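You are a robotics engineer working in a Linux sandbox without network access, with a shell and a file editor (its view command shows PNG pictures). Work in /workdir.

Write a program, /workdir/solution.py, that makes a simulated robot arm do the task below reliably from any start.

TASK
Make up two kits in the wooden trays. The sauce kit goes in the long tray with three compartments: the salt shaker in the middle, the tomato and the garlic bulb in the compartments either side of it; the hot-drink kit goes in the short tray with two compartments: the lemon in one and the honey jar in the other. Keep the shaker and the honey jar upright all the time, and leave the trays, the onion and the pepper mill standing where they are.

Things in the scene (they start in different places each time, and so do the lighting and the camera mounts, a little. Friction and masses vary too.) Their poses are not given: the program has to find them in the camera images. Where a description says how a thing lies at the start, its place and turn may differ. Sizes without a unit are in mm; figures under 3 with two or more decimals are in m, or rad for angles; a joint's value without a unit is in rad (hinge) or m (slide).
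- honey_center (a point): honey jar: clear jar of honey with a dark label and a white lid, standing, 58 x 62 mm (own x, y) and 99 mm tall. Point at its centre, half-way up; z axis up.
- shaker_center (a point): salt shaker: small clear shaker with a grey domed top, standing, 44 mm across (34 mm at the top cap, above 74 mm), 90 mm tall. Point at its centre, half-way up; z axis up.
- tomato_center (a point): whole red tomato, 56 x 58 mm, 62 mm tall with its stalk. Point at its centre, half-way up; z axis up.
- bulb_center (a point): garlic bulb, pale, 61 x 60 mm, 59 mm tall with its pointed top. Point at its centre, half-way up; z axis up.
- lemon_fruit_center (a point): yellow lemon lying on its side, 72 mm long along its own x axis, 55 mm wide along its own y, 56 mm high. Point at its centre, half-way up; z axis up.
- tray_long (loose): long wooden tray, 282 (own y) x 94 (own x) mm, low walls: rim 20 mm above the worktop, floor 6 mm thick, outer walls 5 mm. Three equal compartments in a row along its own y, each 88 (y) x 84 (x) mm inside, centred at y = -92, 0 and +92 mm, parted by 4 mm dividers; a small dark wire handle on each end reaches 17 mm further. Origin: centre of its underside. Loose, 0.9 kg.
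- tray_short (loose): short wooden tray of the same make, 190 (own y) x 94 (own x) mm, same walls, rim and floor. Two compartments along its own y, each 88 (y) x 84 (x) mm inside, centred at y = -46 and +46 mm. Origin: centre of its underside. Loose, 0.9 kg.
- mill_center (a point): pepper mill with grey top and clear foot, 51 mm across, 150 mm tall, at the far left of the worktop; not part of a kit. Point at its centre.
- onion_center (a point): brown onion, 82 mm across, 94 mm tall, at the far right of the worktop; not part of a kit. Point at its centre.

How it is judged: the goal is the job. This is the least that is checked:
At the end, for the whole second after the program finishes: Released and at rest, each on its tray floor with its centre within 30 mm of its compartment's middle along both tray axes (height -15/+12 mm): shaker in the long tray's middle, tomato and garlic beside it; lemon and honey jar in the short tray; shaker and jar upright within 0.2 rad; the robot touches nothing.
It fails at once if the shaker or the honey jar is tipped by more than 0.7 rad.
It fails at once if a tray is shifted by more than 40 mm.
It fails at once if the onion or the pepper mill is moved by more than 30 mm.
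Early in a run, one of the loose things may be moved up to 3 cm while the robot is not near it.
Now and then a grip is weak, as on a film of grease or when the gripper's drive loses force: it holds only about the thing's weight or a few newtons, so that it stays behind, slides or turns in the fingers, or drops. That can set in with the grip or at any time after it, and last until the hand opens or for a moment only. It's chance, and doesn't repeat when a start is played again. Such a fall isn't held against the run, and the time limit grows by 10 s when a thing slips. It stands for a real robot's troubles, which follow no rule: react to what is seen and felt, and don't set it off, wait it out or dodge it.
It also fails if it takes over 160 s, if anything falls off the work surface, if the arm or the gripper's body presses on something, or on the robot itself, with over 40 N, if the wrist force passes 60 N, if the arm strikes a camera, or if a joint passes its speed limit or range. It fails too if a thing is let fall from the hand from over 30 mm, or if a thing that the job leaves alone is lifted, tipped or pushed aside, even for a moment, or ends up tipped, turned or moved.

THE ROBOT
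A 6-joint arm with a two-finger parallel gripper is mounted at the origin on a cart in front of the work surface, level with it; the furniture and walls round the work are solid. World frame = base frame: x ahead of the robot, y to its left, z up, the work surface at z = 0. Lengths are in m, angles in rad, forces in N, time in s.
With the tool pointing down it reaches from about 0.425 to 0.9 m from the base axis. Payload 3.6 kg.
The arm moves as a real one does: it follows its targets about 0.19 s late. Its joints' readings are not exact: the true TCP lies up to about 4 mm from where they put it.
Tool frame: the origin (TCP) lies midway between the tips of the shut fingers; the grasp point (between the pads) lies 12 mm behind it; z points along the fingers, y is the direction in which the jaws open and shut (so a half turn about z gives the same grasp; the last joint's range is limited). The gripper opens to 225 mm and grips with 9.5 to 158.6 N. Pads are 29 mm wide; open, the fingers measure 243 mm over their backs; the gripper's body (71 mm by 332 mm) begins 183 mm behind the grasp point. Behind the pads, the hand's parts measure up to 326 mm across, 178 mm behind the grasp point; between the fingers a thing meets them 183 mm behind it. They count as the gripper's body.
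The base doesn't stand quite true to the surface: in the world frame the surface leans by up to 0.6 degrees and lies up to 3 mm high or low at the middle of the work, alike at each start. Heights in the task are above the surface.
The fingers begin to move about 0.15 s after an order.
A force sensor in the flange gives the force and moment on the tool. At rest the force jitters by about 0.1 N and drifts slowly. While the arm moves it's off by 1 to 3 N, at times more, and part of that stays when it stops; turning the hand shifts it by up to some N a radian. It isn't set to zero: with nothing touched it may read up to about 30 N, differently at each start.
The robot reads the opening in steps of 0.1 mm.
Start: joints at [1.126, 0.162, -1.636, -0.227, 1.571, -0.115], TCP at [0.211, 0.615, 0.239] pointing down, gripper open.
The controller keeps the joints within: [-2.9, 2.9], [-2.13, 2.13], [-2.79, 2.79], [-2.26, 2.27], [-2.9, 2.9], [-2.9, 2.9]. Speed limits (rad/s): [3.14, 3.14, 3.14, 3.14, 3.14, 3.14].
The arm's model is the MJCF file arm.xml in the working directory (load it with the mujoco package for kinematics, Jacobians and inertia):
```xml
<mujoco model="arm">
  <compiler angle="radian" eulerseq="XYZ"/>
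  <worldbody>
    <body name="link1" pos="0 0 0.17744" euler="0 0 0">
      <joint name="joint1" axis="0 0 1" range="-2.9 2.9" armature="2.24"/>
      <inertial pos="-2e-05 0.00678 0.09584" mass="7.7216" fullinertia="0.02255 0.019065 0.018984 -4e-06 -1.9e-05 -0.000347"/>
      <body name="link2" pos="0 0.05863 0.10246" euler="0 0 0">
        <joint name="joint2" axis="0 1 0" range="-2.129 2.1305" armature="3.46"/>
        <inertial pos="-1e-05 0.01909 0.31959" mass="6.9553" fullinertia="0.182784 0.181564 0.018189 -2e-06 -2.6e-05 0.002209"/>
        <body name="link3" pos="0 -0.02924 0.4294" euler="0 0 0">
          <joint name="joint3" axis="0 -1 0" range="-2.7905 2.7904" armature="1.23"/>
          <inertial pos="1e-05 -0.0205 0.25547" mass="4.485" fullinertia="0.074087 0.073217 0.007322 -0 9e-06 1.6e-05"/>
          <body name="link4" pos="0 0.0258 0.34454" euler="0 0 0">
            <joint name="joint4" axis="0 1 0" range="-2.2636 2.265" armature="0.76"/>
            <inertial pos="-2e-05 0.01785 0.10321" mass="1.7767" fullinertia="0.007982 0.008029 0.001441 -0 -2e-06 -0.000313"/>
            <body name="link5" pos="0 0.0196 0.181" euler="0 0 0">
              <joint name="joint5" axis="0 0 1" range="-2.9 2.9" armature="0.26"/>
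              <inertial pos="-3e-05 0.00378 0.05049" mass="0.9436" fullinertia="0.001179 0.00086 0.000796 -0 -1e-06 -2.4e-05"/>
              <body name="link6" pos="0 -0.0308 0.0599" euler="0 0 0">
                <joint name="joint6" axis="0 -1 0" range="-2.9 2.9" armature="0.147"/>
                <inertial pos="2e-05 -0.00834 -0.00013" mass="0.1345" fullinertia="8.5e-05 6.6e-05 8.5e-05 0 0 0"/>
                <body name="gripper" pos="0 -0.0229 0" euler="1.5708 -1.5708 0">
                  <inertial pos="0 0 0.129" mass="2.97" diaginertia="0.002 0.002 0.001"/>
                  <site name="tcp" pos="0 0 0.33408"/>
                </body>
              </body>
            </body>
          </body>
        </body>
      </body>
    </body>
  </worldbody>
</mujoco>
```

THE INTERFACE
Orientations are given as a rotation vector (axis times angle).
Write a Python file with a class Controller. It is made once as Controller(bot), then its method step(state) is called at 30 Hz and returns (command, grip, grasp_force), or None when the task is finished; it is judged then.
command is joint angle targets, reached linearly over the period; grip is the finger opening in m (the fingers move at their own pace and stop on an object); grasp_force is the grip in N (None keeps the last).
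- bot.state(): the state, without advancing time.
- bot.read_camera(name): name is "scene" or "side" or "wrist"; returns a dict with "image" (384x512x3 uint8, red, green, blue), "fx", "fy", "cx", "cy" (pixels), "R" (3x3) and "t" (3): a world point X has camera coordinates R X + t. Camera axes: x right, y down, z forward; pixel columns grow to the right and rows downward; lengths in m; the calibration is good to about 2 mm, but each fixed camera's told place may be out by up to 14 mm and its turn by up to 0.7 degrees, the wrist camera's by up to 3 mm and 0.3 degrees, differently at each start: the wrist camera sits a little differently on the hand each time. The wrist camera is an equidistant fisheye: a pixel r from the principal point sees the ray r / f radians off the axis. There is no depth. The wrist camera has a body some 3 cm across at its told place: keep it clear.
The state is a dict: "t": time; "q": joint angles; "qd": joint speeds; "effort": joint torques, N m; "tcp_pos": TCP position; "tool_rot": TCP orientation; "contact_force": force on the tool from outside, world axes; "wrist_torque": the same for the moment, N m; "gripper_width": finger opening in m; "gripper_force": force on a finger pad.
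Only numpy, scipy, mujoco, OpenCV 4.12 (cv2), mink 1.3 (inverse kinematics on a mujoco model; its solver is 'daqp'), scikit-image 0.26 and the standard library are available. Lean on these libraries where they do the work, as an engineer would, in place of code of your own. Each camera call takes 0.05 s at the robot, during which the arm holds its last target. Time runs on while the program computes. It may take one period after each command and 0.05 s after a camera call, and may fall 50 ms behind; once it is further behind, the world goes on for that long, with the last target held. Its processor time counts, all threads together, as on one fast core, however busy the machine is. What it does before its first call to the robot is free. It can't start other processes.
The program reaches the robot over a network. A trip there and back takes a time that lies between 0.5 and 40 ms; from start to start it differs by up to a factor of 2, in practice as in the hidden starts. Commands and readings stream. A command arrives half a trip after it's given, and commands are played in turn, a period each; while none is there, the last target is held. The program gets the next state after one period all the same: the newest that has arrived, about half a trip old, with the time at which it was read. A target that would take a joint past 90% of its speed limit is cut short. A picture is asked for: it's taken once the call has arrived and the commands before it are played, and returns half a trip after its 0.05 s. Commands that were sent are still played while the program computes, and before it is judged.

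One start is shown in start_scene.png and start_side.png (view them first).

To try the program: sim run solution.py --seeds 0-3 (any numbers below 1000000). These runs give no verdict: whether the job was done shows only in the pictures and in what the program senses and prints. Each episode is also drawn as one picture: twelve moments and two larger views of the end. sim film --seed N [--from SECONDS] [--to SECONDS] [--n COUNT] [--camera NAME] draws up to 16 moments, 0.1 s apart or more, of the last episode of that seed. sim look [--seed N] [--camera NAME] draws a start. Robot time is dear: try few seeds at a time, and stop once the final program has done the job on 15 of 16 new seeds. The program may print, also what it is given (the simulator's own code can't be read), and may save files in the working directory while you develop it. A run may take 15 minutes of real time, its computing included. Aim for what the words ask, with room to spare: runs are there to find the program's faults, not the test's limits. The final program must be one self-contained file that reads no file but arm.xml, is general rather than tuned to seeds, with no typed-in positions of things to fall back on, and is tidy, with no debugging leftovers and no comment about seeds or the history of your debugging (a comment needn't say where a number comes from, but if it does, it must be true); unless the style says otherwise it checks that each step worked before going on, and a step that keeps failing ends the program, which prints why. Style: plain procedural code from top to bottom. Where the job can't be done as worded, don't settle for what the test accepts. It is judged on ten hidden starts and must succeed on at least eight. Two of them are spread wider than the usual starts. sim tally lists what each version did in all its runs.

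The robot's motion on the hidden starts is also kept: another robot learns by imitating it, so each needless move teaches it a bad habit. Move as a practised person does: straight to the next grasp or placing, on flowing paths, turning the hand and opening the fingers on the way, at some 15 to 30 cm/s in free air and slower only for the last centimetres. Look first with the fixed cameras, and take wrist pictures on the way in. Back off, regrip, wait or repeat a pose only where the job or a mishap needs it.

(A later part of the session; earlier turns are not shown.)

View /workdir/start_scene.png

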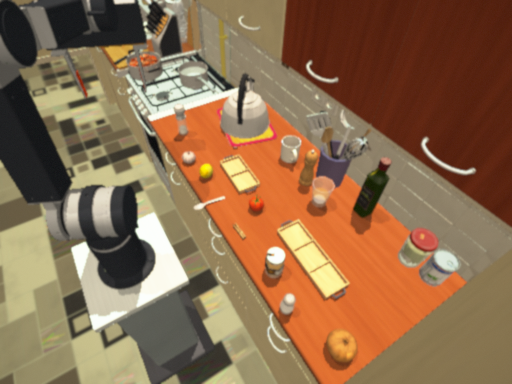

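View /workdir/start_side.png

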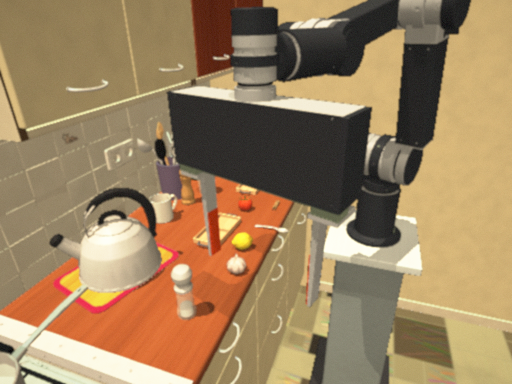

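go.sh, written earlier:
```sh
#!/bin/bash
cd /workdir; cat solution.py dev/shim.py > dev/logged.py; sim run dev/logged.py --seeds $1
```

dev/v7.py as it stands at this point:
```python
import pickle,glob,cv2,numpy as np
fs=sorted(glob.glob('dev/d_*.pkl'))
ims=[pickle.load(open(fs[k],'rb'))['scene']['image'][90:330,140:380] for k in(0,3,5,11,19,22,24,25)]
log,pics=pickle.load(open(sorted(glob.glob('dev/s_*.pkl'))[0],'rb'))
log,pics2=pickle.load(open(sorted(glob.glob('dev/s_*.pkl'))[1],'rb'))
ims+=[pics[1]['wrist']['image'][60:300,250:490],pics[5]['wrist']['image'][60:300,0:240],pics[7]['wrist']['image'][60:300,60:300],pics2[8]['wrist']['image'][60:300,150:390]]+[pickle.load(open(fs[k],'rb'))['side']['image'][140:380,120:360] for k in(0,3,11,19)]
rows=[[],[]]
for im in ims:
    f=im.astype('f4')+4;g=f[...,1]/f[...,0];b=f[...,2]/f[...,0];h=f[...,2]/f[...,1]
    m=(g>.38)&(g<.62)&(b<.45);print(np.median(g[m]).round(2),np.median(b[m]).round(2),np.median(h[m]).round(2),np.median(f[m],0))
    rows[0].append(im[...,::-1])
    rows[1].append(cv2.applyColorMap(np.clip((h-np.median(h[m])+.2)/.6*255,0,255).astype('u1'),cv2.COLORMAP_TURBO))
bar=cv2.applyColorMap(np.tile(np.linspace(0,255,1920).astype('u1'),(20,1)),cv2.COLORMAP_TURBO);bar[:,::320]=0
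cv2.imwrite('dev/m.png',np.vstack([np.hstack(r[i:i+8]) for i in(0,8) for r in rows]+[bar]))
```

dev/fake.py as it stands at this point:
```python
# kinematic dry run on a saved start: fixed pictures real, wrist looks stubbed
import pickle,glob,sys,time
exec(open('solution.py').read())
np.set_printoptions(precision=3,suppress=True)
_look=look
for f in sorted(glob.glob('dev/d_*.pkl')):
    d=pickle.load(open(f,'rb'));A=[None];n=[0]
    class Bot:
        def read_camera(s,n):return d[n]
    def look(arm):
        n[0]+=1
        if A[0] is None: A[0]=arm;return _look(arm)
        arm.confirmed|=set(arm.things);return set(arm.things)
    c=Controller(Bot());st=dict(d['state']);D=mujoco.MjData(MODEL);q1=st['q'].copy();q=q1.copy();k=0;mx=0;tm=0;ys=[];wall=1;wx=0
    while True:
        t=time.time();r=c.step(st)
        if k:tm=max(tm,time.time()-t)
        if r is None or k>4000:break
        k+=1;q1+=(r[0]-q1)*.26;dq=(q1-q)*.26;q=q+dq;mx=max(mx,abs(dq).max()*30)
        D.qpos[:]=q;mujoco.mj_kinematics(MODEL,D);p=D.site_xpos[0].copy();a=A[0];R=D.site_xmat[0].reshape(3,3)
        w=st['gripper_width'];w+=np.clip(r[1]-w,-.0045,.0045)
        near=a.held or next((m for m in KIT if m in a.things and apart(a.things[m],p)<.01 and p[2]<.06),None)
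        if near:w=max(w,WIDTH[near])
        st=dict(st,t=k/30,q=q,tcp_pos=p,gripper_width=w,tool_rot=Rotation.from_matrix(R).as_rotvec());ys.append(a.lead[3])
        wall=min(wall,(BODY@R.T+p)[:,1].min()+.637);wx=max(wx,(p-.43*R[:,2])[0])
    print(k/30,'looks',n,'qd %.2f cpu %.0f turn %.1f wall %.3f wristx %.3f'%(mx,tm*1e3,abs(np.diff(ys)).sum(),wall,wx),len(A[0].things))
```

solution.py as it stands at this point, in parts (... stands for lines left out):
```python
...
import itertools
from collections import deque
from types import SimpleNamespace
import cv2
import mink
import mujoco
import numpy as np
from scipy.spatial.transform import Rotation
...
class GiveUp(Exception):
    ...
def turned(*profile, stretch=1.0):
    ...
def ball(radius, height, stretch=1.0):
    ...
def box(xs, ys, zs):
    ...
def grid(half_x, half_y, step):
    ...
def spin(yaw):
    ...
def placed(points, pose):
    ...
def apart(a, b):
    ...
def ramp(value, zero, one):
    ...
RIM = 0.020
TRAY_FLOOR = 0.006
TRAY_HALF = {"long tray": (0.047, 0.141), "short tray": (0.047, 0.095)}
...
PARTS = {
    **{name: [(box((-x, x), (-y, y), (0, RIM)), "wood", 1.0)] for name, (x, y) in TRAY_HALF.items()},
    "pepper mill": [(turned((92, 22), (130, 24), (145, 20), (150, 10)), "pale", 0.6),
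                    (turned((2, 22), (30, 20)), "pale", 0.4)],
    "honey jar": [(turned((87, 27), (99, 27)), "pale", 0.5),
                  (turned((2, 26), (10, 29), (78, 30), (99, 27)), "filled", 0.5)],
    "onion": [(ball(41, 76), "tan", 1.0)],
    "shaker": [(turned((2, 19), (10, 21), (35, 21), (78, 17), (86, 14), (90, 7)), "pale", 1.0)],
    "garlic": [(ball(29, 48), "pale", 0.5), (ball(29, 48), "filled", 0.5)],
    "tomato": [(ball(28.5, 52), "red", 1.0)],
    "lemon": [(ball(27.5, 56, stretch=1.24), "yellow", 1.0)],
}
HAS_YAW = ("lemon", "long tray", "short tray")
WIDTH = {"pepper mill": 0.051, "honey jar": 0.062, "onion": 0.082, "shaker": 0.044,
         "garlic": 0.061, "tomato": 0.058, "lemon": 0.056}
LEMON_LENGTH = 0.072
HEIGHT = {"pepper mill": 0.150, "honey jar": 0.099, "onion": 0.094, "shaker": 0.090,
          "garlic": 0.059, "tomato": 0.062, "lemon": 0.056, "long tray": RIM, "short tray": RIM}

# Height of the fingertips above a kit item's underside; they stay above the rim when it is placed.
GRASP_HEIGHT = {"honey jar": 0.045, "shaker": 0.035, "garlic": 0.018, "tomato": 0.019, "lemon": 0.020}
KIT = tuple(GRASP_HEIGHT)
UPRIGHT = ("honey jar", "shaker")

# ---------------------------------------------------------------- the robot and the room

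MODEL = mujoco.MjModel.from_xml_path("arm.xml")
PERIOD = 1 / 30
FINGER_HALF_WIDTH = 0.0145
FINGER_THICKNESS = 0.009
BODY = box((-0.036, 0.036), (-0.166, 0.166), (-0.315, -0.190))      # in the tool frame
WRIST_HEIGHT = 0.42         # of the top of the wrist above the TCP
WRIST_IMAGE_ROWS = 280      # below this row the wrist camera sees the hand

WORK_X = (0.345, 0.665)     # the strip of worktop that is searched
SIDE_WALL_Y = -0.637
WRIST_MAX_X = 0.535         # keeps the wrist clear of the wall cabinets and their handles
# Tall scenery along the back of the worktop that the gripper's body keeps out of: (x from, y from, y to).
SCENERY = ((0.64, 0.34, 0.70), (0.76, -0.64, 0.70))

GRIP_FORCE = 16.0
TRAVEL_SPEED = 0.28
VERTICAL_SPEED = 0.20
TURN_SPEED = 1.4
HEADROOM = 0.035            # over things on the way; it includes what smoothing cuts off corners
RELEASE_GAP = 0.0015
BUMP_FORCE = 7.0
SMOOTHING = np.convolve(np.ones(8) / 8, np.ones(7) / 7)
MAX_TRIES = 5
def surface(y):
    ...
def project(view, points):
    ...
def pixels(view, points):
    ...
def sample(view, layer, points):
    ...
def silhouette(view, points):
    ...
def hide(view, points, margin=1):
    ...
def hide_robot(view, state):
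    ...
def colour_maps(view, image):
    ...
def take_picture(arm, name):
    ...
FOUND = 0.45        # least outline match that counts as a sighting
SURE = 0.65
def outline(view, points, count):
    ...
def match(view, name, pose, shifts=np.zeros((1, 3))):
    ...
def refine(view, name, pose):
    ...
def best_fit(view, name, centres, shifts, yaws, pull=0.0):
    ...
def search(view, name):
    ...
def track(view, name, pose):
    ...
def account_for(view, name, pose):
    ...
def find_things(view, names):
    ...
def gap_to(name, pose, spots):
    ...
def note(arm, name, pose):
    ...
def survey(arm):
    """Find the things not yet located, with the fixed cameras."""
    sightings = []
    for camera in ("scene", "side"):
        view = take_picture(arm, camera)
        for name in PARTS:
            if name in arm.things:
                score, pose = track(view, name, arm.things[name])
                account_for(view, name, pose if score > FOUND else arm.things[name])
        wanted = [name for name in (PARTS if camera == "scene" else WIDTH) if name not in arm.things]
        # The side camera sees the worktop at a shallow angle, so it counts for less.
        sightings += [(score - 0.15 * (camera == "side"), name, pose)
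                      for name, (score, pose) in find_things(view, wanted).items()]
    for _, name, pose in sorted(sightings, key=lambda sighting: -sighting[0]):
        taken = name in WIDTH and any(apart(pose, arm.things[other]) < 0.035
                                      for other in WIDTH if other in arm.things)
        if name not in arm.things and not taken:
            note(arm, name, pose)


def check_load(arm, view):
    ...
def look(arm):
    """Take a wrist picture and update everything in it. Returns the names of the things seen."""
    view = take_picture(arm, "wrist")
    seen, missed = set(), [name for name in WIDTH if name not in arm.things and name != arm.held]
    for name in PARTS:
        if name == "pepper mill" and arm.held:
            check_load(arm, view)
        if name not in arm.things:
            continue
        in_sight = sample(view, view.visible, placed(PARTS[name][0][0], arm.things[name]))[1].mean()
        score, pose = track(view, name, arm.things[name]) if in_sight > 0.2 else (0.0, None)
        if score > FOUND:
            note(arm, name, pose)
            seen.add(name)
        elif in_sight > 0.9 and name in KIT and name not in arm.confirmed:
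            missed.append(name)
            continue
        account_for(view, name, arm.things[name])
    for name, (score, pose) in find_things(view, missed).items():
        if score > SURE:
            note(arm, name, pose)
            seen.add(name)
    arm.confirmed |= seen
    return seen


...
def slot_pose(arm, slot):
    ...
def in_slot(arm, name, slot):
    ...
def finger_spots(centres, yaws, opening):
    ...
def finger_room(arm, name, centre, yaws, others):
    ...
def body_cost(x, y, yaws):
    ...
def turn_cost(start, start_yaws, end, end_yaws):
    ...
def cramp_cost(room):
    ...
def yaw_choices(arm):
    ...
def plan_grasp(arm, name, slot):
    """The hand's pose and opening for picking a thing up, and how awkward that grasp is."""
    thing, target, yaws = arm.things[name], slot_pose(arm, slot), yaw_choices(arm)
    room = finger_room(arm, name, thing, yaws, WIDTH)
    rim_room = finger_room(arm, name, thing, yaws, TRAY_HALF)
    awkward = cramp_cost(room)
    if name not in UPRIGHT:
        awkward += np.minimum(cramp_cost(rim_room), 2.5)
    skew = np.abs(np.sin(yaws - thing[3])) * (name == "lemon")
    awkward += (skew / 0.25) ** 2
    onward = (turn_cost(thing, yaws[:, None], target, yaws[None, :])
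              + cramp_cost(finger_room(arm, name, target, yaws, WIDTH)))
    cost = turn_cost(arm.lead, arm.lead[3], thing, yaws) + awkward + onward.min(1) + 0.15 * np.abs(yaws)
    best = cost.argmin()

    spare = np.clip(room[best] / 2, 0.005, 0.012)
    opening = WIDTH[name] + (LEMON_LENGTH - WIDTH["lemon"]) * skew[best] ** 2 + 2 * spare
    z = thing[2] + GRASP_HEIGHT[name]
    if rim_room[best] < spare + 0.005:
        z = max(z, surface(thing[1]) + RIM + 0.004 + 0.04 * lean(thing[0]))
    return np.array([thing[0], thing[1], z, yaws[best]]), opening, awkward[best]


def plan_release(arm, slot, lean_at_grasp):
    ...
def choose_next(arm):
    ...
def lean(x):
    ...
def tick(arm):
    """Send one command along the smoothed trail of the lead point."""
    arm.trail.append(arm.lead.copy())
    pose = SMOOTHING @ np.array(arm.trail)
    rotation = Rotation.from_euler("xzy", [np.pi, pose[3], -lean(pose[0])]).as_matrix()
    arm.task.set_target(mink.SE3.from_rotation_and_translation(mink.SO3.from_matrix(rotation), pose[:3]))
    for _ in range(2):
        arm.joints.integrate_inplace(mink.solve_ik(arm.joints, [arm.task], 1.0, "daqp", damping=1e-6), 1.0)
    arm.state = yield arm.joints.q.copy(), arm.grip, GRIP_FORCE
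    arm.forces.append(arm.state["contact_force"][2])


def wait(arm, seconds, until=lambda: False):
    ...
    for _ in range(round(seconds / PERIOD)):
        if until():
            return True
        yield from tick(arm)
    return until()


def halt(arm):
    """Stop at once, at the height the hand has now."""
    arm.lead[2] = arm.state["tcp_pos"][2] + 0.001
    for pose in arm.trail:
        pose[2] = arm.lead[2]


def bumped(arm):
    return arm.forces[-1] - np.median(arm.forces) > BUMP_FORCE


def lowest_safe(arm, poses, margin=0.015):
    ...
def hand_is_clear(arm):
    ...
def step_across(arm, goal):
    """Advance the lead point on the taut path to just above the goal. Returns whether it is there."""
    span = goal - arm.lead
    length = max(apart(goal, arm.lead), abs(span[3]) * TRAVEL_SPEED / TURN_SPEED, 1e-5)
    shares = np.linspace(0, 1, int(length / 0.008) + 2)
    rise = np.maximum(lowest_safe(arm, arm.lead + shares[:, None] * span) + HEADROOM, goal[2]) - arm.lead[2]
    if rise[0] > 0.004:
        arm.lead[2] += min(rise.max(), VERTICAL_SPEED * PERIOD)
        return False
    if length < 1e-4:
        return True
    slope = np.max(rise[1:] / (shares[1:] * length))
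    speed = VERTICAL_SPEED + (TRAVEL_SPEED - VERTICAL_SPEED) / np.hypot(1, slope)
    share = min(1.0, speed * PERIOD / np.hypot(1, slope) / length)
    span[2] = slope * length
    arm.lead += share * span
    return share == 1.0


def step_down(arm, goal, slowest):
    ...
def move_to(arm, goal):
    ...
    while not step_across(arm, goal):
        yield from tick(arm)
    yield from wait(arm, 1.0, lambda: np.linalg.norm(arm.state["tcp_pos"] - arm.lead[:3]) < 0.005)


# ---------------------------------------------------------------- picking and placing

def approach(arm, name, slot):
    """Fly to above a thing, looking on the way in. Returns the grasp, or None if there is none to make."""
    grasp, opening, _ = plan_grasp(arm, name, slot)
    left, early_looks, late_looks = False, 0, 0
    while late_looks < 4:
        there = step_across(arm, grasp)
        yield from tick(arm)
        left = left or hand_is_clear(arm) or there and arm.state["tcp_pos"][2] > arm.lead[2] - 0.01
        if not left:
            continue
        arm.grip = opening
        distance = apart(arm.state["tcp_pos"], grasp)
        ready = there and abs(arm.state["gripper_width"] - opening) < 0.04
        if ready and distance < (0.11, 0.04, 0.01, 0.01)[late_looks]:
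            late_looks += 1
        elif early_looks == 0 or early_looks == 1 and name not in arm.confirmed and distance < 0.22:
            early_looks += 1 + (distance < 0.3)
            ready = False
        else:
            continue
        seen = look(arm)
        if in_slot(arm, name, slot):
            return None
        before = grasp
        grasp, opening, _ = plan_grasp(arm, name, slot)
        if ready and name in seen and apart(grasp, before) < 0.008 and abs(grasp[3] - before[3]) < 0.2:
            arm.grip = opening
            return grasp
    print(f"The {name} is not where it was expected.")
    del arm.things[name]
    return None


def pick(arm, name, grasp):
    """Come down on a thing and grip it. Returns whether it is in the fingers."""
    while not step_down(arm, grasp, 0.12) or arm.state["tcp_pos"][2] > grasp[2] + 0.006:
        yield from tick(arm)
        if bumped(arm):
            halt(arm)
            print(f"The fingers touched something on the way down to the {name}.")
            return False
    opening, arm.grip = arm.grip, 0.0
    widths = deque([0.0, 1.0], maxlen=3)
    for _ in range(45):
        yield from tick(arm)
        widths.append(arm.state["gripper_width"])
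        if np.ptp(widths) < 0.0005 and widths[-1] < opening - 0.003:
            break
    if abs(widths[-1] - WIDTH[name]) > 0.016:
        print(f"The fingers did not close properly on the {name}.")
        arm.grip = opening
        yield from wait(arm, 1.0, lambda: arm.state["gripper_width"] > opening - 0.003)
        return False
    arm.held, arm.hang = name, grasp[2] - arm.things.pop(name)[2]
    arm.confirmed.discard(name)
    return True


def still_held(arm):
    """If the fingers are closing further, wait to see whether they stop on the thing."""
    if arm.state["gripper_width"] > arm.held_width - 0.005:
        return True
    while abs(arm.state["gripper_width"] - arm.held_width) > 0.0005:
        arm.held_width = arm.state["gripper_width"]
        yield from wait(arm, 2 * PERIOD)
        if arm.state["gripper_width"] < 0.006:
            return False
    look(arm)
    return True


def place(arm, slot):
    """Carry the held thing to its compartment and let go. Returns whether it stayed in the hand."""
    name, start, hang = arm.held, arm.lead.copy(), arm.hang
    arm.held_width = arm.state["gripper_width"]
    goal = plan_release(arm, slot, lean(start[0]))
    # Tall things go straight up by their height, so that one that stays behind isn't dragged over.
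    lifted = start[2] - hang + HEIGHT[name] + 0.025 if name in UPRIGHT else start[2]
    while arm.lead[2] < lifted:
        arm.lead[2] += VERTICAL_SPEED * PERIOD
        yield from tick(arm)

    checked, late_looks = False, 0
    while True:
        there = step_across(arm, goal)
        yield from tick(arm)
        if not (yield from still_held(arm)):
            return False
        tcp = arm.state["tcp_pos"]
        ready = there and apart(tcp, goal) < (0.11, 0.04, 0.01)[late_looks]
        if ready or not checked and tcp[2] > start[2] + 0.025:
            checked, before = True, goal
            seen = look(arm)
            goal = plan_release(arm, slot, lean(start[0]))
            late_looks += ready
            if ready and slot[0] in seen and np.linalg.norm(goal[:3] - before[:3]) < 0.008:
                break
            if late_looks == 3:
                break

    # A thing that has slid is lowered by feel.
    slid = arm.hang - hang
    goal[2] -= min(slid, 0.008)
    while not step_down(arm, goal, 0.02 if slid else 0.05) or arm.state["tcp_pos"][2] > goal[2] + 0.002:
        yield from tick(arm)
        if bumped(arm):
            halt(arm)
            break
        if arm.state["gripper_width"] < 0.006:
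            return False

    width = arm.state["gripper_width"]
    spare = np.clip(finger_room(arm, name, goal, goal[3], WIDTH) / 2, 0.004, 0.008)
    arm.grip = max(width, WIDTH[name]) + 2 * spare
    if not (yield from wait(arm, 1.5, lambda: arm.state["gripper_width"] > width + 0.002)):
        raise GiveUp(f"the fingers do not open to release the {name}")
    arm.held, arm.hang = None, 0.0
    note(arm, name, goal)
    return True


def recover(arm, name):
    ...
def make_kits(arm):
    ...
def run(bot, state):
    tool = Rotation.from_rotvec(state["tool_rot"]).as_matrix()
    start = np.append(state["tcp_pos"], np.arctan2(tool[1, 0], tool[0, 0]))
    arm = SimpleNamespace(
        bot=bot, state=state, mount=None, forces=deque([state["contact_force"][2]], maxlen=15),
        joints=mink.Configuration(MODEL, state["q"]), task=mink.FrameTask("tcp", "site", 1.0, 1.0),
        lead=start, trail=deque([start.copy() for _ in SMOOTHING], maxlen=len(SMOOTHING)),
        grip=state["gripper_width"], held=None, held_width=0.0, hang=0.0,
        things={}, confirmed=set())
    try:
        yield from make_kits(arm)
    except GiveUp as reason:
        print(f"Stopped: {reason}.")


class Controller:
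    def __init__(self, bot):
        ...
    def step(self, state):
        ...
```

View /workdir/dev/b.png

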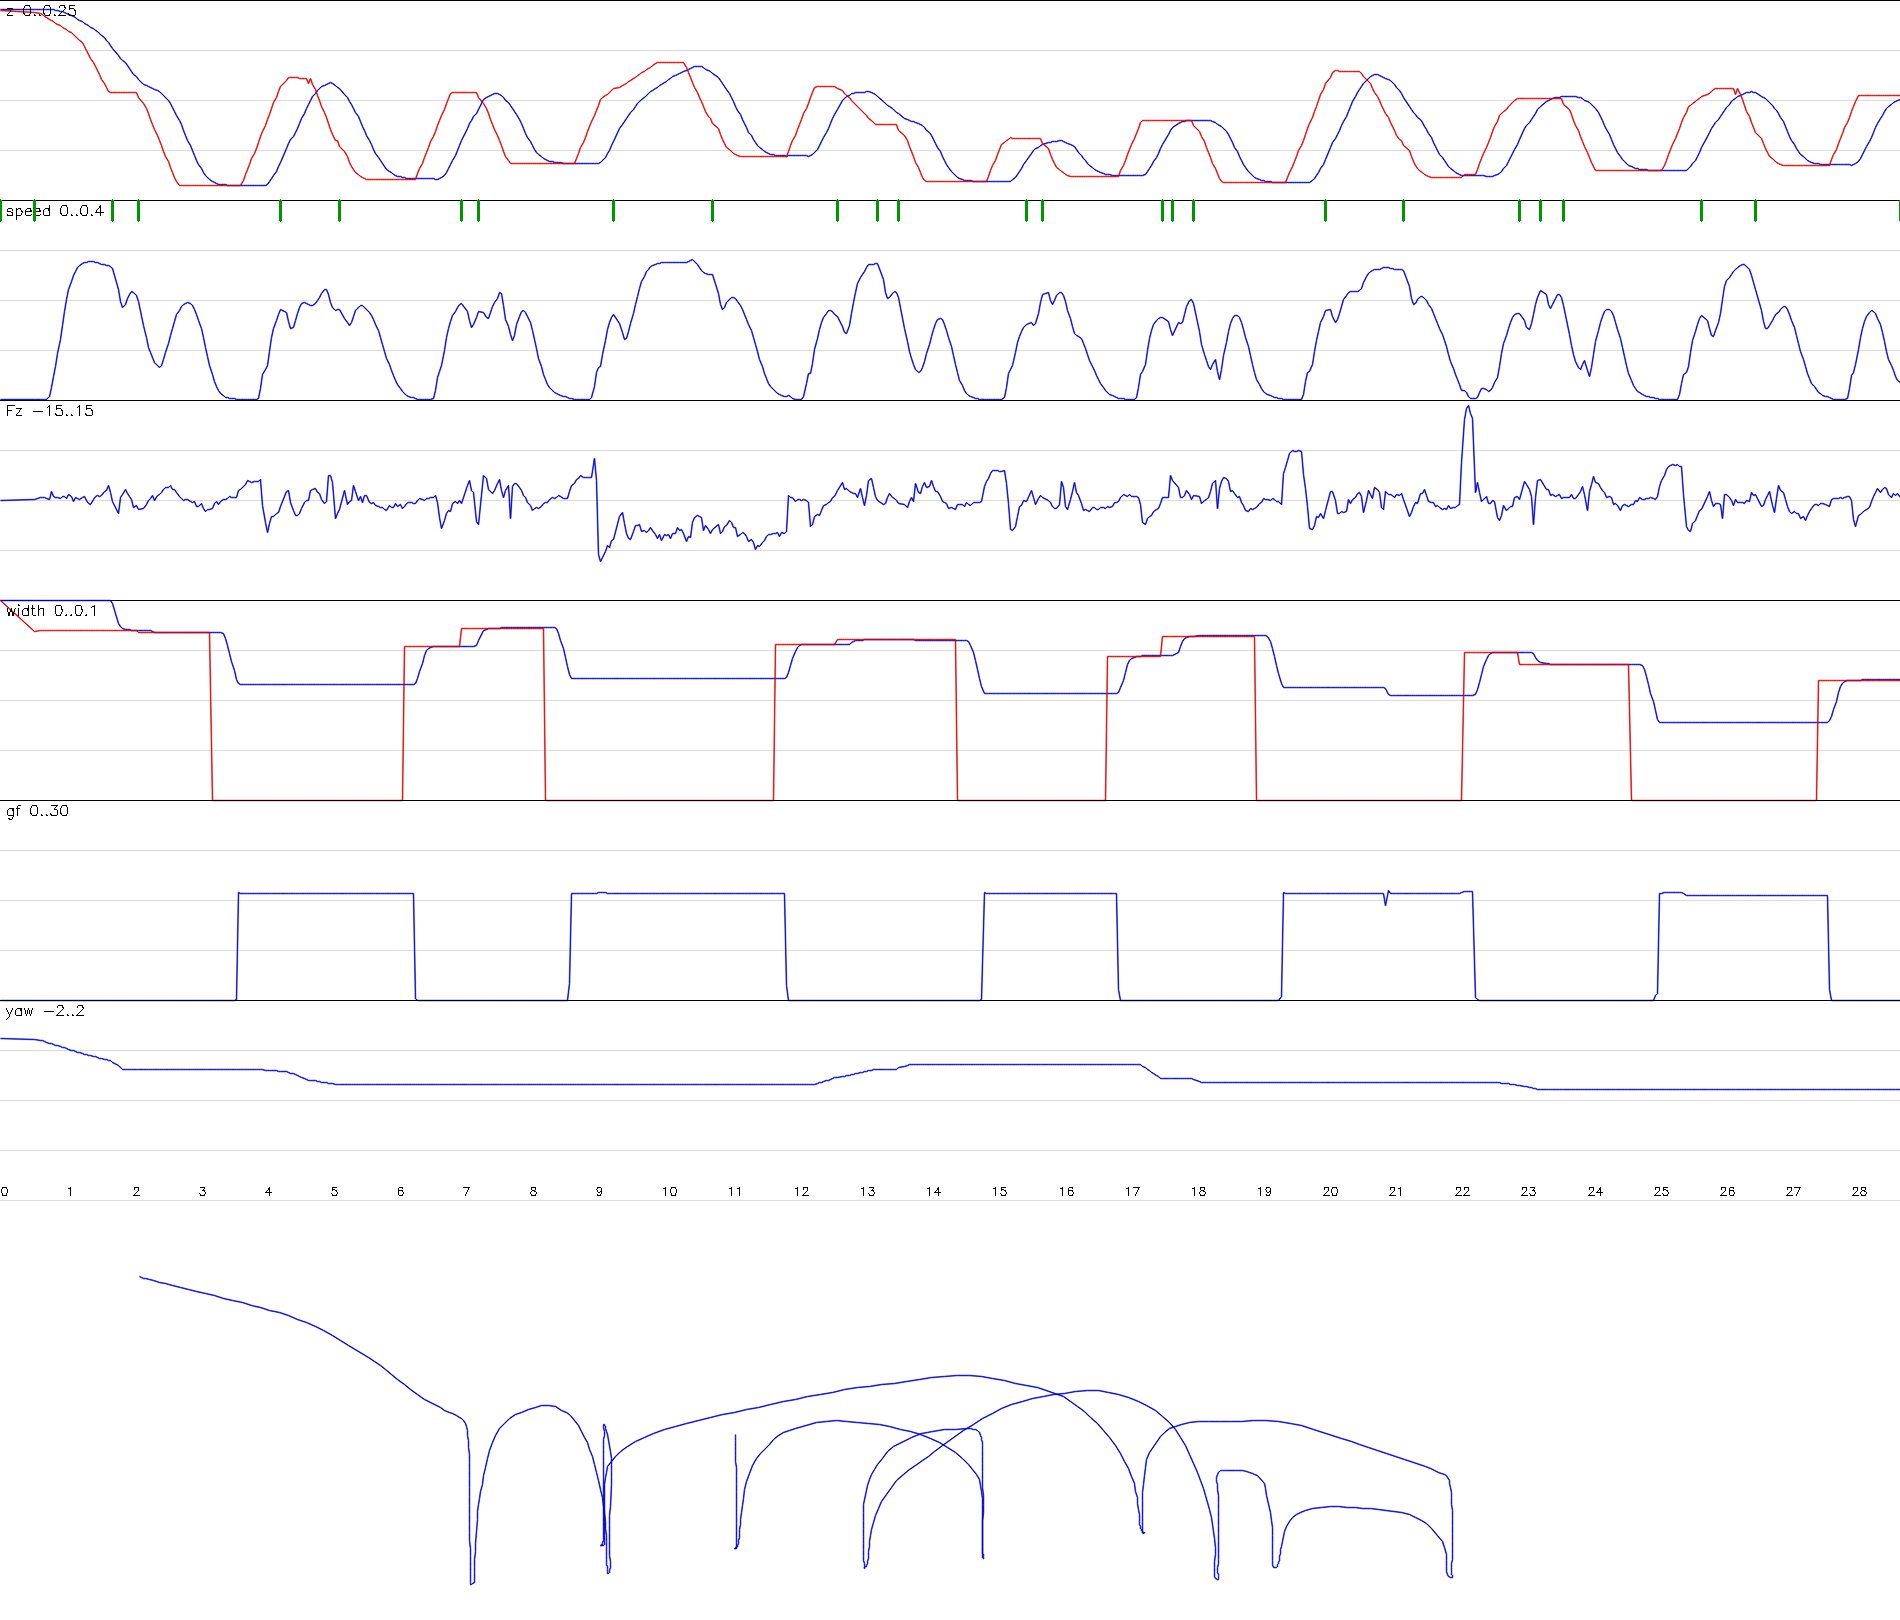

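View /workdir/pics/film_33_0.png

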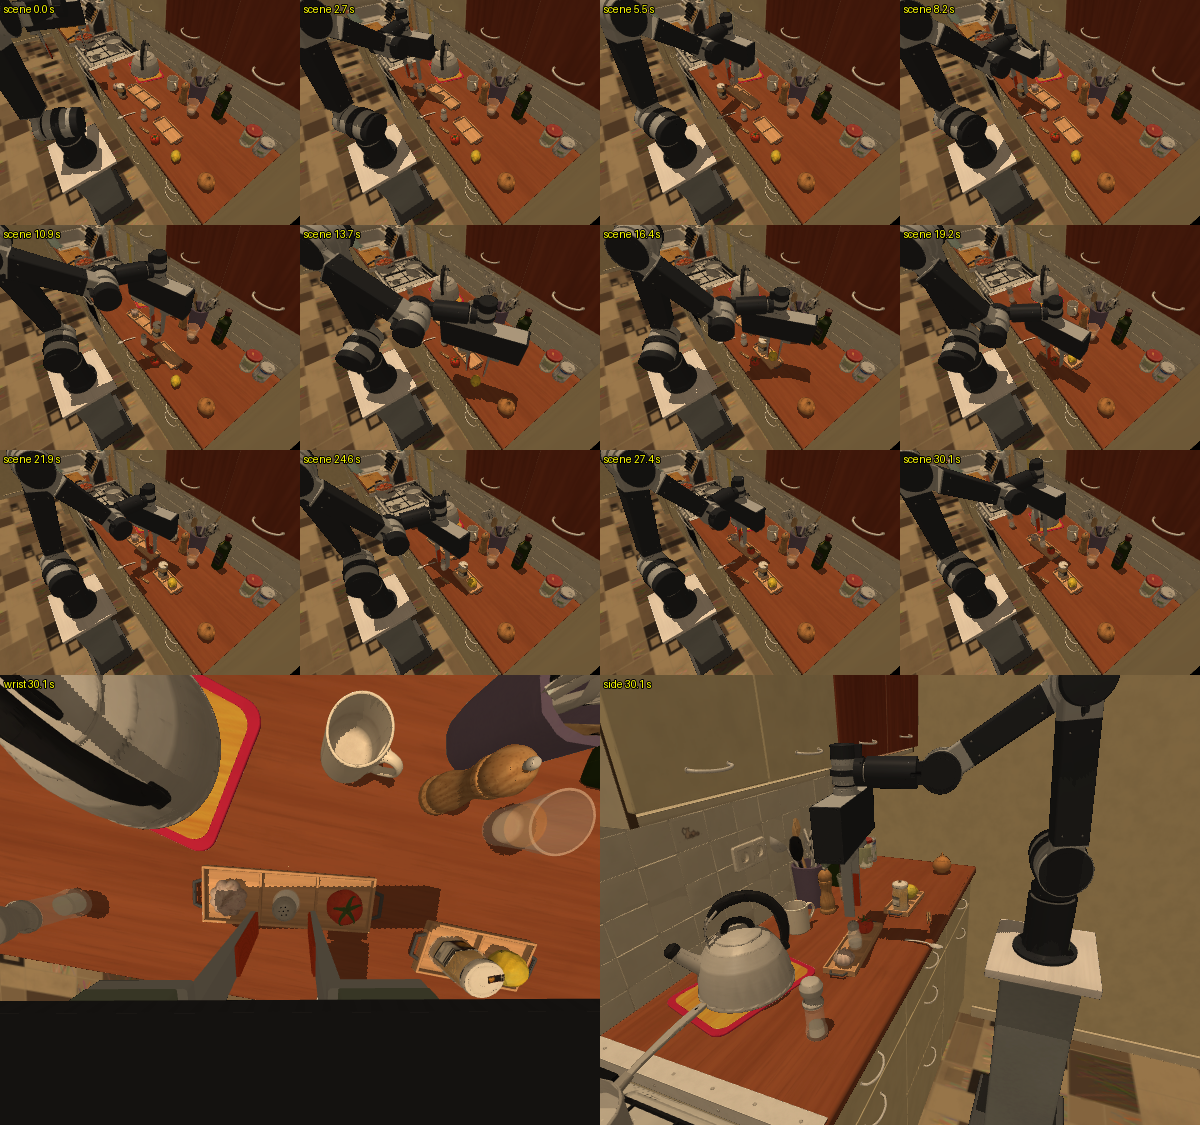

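```bash
cd /workdir; python - <<'E'
s=open('solution.py').read()
def rep(a,b):
    global s
    assert s.count(a)==1,a
    s=s.replace(a,b)
rep('"shaker": 0.035, "garlic"','"shaker": 0.045, "garlic"')
rep('''KIT = tuple(GRASP_HEIGHT)
''','''GRIP_FORCE = {"honey jar": 24.0, "shaker": 16.0, "garlic": 16.0, "tomato": 16.0, "lemon": 16.0}
KIT = tuple(GRASP_HEIGHT)
''')
rep('GRIP_FORCE = 16.0\n','')
rep('arm.grip, GRIP_FORCE\n','arm.grip, arm.grip_force\n')
rep('opening, arm.grip = arm.grip, 0.0','opening, arm.grip, arm.grip_force = arm.grip, 0.0, GRIP_FORCE[name]')
rep('grip=state["gripper_width"], held','grip=state["gripper_width"], grip_force=max(GRIP_FORCE.values()), held')
rep('things={}, confirmed=set())','things={}, confirmed=set(), looked_from=start.copy())')
rep('''    for _, name, pose in sorted(sightings, key=lambda sighting: -sighting[0]):''','''    for score, name, pose in sorted(sightings, key=lambda sighting: -sighting[0]):''')
rep('if name not in arm.things and not taken:','if score > FOUND and name not in arm.things and not taken:')
rep('''Returns the names of the things seen."""''','''Returns the match of each thing seen."""''')
rep('seen, missed = set(), [','seen, missed = {}, [')
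s=s.replace('            seen.add(name)\n','            seen[name] = score\n')
rep('    arm.confirmed |= seen\n','    arm.confirmed |= set(seen)\n    arm.looked_from = view.tcp\n')
rep('''    cost = turn_cost(arm.lead, arm.lead[3], thing, yaws) + awkward + onward.min(1) + 0.15 * np.abs(yaws)
''','''    cost = turn_cost(arm.lead, arm.lead[3], thing, yaws) + awkward + 0.8 * onward.min(1) + 0.15 * np.abs(yaws)
    if apart(arm.lead, thing) < 0.01:       # turn at the last moment only for a good reason
        cost += 3 * np.abs(yaws - arm.lead[3])
''')
rep('''    rise = np.maximum(lowest_safe(arm, arm.lead + shares[:, None] * span) + HEADROOM, goal[2]) - arm.lead[2]
''','''    rise = np.maximum(lowest_safe(arm, arm.lead + shares[:, None] * span) + HEADROOM, goal[2]) - arm.lead[2]
''')
rep('''    span[2] = slope * length
    arm.lead += share * span
''','''    span *= share
    span[2] = max(slope * length * share, rise[0])
    arm.lead += span
''')
a=s.index('def approach(');b=s.index('def pick(')
s=s[:a]+'''def approach(arm, name, slot):
    """Fly in over a thing, looking on the way. Returns the grasp, or None if there is none to make."""
    grasp, opening, _ = plan_grasp(arm, name, slot)
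    left, looked_ahead, misses = False, False, 0
    while misses < 3:
        there = step_across(arm, grasp)
        yield from tick(arm)
        tcp = arm.state["tcp_pos"]
        first = not left and (hand_is_clear(arm) or there and tcp[2] > arm.lead[2] - 0.01)
        left = left or first
        if not left:
            continue
        arm.grip = opening
        final = (there and abs(arm.state["gripper_width"] - opening) < 0.04
                 and apart(tcp, grasp) < (0.02 if misses else 0.15))
        if final:
            # The lead point starts down; the hand, which trails it, is still high for the last look.
            for _ in range(0 if misses else 8):
                step_down(arm, grasp, VERTICAL_SPEED)
                yield from tick(arm)
        elif not looked_ahead and name not in arm.confirmed and apart(tcp, grasp) < 0.19:
            looked_ahead = True
        elif not (first and np.linalg.norm(tcp - arm.looked_from[:3]) > 0.02):
            continue
        seen = look(arm)
        before = grasp
        grasp, opening, _ = plan_grasp(arm, name, slot)
        done = in_slot(arm, name, slot)
        if final:
            steady = apart(grasp, before) < 0.007 and abs(grasp[3] - before[3]) < 0.2
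            if steady and not done and seen.get(name, 0) > (FOUND if misses else 0.6):
                arm.grip = opening
                return grasp
            level_off(arm, (SMOOTHING @ np.array(arm.trail))[2])
            misses += 1
        if done:
            return None
    print(f"The {name} is not where it was expected.")
    del arm.things[name]
    return None


'''+s[b:]
rep('''def halt(arm):
    """Stop at once, at the height the hand has now."""
    arm.lead[2] = arm.state["tcp_pos"][2] + 0.001
    for pose in arm.trail:
        pose[2] = arm.lead[2]
''','''def level_off(arm, z):
    """Stop going down at once, at the given height."""
    for pose in (arm.lead, *arm.trail):
        pose[2] = z
''')
s=s.replace('            halt(arm)\n','            level_off(arm, arm.state["tcp_pos"][2] + 0.001)\n')
rep('''    slid = arm.hang - hang
    goal[2] -= min(slid, 0.008)
''','''    goal[2] -= min(arm.hang - hang, 0.008)
    slid = arm.hang > hang or arm.state["gripper_width"] < width - 0.0015
''')
rep('''    arm.held_width = arm.state["gripper_width"]
    goal = plan''','''    width = arm.held_width = arm.state["gripper_width"]
    goal = plan''')
open('solution.py','w').write(s)
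E
cat > dev/v8.py <<'E'
import pickle,glob,cv2,numpy as np
log,pics=pickle.load(open(sorted(glob.glob('dev/s_*.pkl'))[0],'rb'))
def ray(i,u,v):
    c=pics[i]['wrist'];x=np.array([(u-c['cx'])/c['fx'],(v-c['cy'])/c['fy']]);a=np.linalg.norm(x);R=np.array(c['R'])
    return -R.T@c['t'],R.T@np.r_[x/a*np.sin(a),np.cos(a)]
def tri(*o):
    A=0;B=0
    for k in o:
        e,r=ray(*k);M=np.eye(3)-np.outer(r,r);A=A+M;B=B+M@e
    return np.linalg.solve(A,B).round(4)
print('spoon tip',tri((2,393,241),(5,214,220),(7,76,249)));print('peg',tri((2,456,274),(4,406,231),(6,264,236)))
E
python dev/v8.py; sed -i 's/return set(arm.things)/arm.looked_from=arm.state["tcp_pos"];return dict.fromkeys(arm.things,1)/' dev/fake.py; OMP_NUM_THREADS=1 python dev/fake.py 2>&1 | grep -v Both | tail -8; dev/go.sh 2-7; python dev/an.py 6
```

```text
spoon tip [0.4188 0.1014 0.0351]
peg [ 0.3854 -0.0605  0.0146]
24.833333333333332 looks [22] qd 0.75 cpu 34 turn 1.0 wall 0.103 wristx 0.536 9
25.5 looks [22] qd 0.81 cpu 41 turn 1.0 wall 0.180 wristx 0.535 9
25.966666666666665 looks [22] qd 0.83 cpu 52 turn 1.0 wall 0.053 wristx 0.535 9
21.933333333333334 looks [22] qd 0.82 cpu 49 turn 0.8 wall 0.311 wristx 0.529 9
23.866666666666667 looks [22] qd 0.74 cpu 46 turn 1.2 wall 0.067 wristx 0.535 9
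23.9 looks [21] qd 0.88 cpu 50 turn 1.5 wall 0.025 wristx 0.535 9
27.666666666666668 looks [24] qd 1.63 cpu 294 turn 3.2 wall 0.132 wristx 0.530 9
24.666666666666668 looks [22] qd 1.52 cpu 50 turn 2.3 wall 0.106 wristx 0.534 9
seed 2: ran (33.88 s, 0.29 s of it while the program computed)
  peaks (forces smoothed over 0.04 s; joint_speed as a share of its limit): {'wrist_N': 13.3, 'joint_speed': 0.28}
  printed:
    /workdir/dev/r_217056888.pkl
    The tomato slipped out of the fingers.
    Both kits are made up.
seed 3: ran (29.76 s, 0.27 s of it while the program computed)
  peaks (forces smoothed over 0.04 s; joint_speed as a share of its limit): {'wrist_N': 7.97, 'joint_speed': 0.34}
  printed:
    /workdir/dev/r_217056867.pkl
    Both kits are made up.
seed 4: ran (35.88 s, 0.26 s of it while the program computed)
  peaks (forces smoothed over 0.04 s; joint_speed as a share of its limit): {'wrist_N': 7.41, 'joint_speed': 0.43}
  printed:
    /workdir/dev/r_217056868.pkl
    The shaker slipped out of the fingers.
    Both kits are made up.
seed 5: ran (33.51 s, 0.23 s of it while the program computed)
  peaks (forces smoothed over 0.04 s; joint_speed as a share of its limit): {'wrist_N': 7.84, 'joint_speed': 0.37}
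  printed:
    /workdir/dev/r_217056931.pkl
    Both kits are made up.
seed 6: ran (30.45 s, 0.19 s of it while the program computed)
  peaks (forces smoothed over 0.04 s; joint_speed as a share of its limit): {'wrist_N': 9.85, 'joint_speed': 0.33}
  printed:
    /workdir/dev/r_217188424.pkl
    Both kits are made up.
seed 7: ran (30.32 s, 0.23 s of it while the program computed)
  peaks (forces smoothed over 0.04 s; joint_speed as a share of its limit): {'wrist_N': 7.89, 'joint_speed': 0.27}
  printed:
    /workdir/dev/r_217215527.pkl
    Both kits are made up.
seed 2 drawn, picture: /workdir/pics/film_39_2.png
seed 3 drawn, picture: /workdir/pics/film_39_3.png
seed 4 drawn, picture: /workdir/pics/film_39_4.png
seed 5 drawn, picture: /workdir/pics/film_39_5.png
seed 6 drawn, picture: /workdir/pics/film_39_6.png
seed 7 drawn, picture: /workdir/pics/film_39_7.png
6 run
dev/r_217056867.pkl
  pick       2.1-  3.3 honey jar True w 57.7 hang 45 F [4.  1.6 2.7]
  place      3.3-  6.1 ('short tray', -0.046) True w 60.7 hang 0 F [2.5 4.1 9.9]
  pick       8.1-  9.4 lemon True w 53.6 hang 20 F [3.  2.1 6.3]
  place      9.4- 12.0 ('short tray', 0.046) True w 56.5 hang 0 F [2.9 2.2 7.2]
  pick      13.6- 15.1 shaker True w 36.0 hang 45 F [2.2 0.9 3.6]
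  place     15.1- 17.6 ('long tray', 0.0) True w 39.0 hang 0 F [3.8 2.8 8. ]
  pick      19.3- 20.5 tomato True w 56.3 hang 19 F [1.7 3.2 5. ]
  place     20.5- 22.5 ('long tray', -0.092) True w 59.3 hang 0 F [2.8 2.8 5.7]
  pick      23.9- 25.1 garlic True w 55.9 hang 18 F [2.3 1.5 4. ]
  place     25.1- 27.4 ('long tray', 0.092) True w 58.8 hang 0 F [2.4 1.6 6.6]
  final  hon(1,2) sha(-1,0) gar(-2,0) tom(-2,0) lem(3,1) pics 26 cpu ms [  83.2   84.4   87.6   90.2  102.4 1499. ] maxdt 0.09
dev/r_217056868.pkl
  pick       2.0-  3.3 garlic True w 56.4 hang 18 F [1.8 1.1 5.2]
  place      3.3-  7.2 ('long tray', 0.092) True w 59.4 hang 0 F [3.1 3.4 5.9]
  pick       9.1- 10.2 lemon True w 53.0 hang 20 F [2.5 1.5 5.8]
  place     10.2- 12.8 ('short tray', 0.046) True w 56.0 hang 0 F [2.5 3.8 6.9]
  pick      13.9- 15.1 tomato True w 53.6 hang 19 F [2.3 1.4 3.9]
  place     15.1- 18.3 ('long tray', -0.092) True w 56.4 hang 0 F [2.8 3.5 4.9]
  pick      19.6- 20.8 shaker True w 36.1 hang 45 F [4.3 1.2 4.4]
  place     20.8- 21.6 ('long tray', 0.0) False w 4.2 hang 84 F [2.5 1.1 3.7]
  recover   21.6- 22.4 shaker None w 4.2 hang 0 F [3.  2.8 1.9]
  pick      23.2- 24.4 shaker True w 36.1 hang 45 F [1.3 1.1 2.6]
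  place     24.4- 27.1 ('long tray', 0.0) True w 39.1 hang 0 F [3.6 1.8 5.3]
  pick      28.6- 29.8 honey jar True w 60.1 hang 45 F [1.6 2.6 3.6]
  place     29.8- 33.5 ('short tray', -0.046) True w 59.9 hang 0 F [3.4 4.4 9.7]
  final  hon(-0,-1) sha(3,0) gar(-0,-1) tom(0,-6) lem(1,1) pics 30 cpu ms [  97.5   98.4   99.3  105.3  156.7 1638.8] maxdt 0.09
dev/r_217056888.pkl
  pick       2.5-  3.9 tomato True w 50.7 hang 19 F [2.1 1.4 5.5]
  place      3.9-  4.6 ('long tray', -0.092) False w 4.2 hang 19 F [1.8 1.5 4.9]
  recover    4.6-  5.4 tomato None w 4.2 hang 0 F [1.3 0.7 2.1]
  pick       6.2-  7.4 tomato True w 51.1 hang 19 F [3.4 0.8 7.2]
  place      7.4-  9.7 ('long tray', -0.092) True w 54.1 hang 0 F [3.8 2.1 7.5]
  pick      10.8- 12.0 garlic True w 55.5 hang 18 F [2.1 1.4 4.1]
  place     12.0- 14.0 ('long tray', 0.092) True w 58.1 hang 0 F [ 3.   3.5 14.6]
  pick      15.6- 17.2 lemon True w 53.2 hang 20 F [4.5 1.7 8.6]
  place     17.2- 19.6 ('short tray', 0.046) True w 56.0 hang 0 F [4.2 1.8 9.6]
  pick      21.9- 23.4 honey jar True w 56.2 hang 45 F [2.  2.  4.2]
  place     23.4- 26.0 ('short tray', -0.046) True w 59.0 hang 0 F [2.8 4.6 8.9]
  pick      27.2- 28.4 shaker True w 36.0 hang 45 F [2.7 1.3 4.3]
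  place     28.4- 31.5 ('long tray', 0.0) True w 39.0 hang 0 F [4.4 3.8 6.6]
  final  hon(-0,0) sha(-1,1) gar(-2,-1) tom(2,-1) lem(0,-0) pics 30 cpu ms [  81.    84.5   84.5  101.5  107.7 1632. ] maxdt 0.09
dev/r_217056931.pkl
  pick       2.1-  3.3 garlic True w 58.0 hang 18 F [1.3 1.  4.9]
  place      3.3-  7.5 ('long tray', 0.092) True w 61.0 hang 0 F [2.7 4.2 5.3]
  pick       8.8- 10.2 tomato True w 55.9 hang 19 F [2.4 1.  6.6]
  place     10.2- 12.6 ('long tray', -0.092) True w 55.0 hang 0 F [3.5 3.3 7. ]
  pick      13.8- 15.1 honey jar True w 55.8 hang 45 F [2.1 0.9 3.1]
  place     15.1- 18.8 ('short tray', 0.046) True w 58.6 hang 0 F [2.3 4.9 8.8]
  pick      20.9- 22.0 lemon True w 53.4 hang 20 F [1.1 2.1 4.5]
  place     22.0- 24.8 ('short tray', -0.046) True w 56.4 hang 0 F [3.9 3.4 5.6]
  pick      25.9- 27.1 shaker True w 36.4 hang 45 F [2.4 1.8 5. ]
  place     27.1- 31.2 ('long tray', 0.0) True w 39.4 hang 0 F [3.4 3.2 6.5]
  final  hon(2,0) sha(0,1) gar(-0,-1) tom(-1,1) lem(1,1) pics 26 cpu ms [  84.8   84.9  100.8  109.2  124.5 1587.2] maxdt 0.09
dev/r_217188424.pkl
  pick       2.1-  3.6 shaker True w 36.1 hang 45 F [1.4 1.8 3.6]
  place      3.6-  6.2 ('long tray', 0.0) True w 39.1 hang 0 F [3.8 4.5 7.2]
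  pick       8.0-  9.5 honey jar True w 58.8 hang 45 F [2.8 4.  7.3]
  place      9.5- 11.9 ('short tray', -0.046) True w 61.7 hang 0 F [ 3.8  3.5 11.2]
  pick      13.4- 14.5 lemon True w 53.4 hang 20 F [3.8 1.5 7.7]
  place     14.5- 17.4 ('short tray', 0.046) True w 56.3 hang 0 F [3.9 4.  8.7]
  pick      18.6- 19.9 tomato True w 54.6 hang 19 F [2.2 3.2 3.3]
  place     19.9- 23.6 ('long tray', -0.092) True w 57.3 hang 0 F [ 2.6  4.2 10.6]
  pick      25.0- 26.2 garlic True w 55.8 hang 18 F [1.5 2.3 3.8]
  place     26.2- 28.1 ('long tray', 0.092) True w 58.8 hang 0 F [2.7 2.7 4.2]
  final  hon(2,2) sha(1,1) gar(-0,1) tom(-2,-2) lem(1,-2) pics 27 cpu ms [  69.8   74.6   82.2   90.7  111.6 1587.2] maxdt 0.09
dev/r_217215527.pkl
  pick       2.1-  3.3 garlic True w 56.3 hang 18 F [2.1 2.  5.6]
  place      3.3-  7.1 ('long tray', 0.092) True w 59.3 hang 0 F [2.  3.  5.7]
  pick       8.5-  9.7 tomato True w 50.6 hang 19 F [2.4 2.7 6.4]
  place      9.7- 12.5 ('long tray', -0.092) True w 53.6 hang 0 F [2.8 3.7 6.9]
  pick      14.1- 15.6 shaker True w 36.5 hang 45 F [1.4 1.7 3.5]
  place     15.6- 18.2 ('long tray', 0.0) True w 39.4 hang 0 F [2.1 3.7 6.3]
  pick      19.4- 20.7 honey jar True w 57.5 hang 45 F [3.8 1.4 4.1]
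  place     20.7- 23.7 ('short tray', -0.046) True w 60.4 hang 0 F [ 1.9  3.7 10.2]
  pick      25.1- 26.2 lemon True w 53.3 hang 24 F [2.6 1.4 6.2]
  place     26.2- 28.0 ('short tray', 0.046) True w 56.3 hang 0 F [3.  1.1 6.2]
  final  hon(-3,1) sha(-1,0) gar(-1,-1) tom(-4,-2) lem(-3,0) pics 26 cpu ms [  63.9   69.7   70.9   72.8   78.3 1524.2] maxdt 0.09
```

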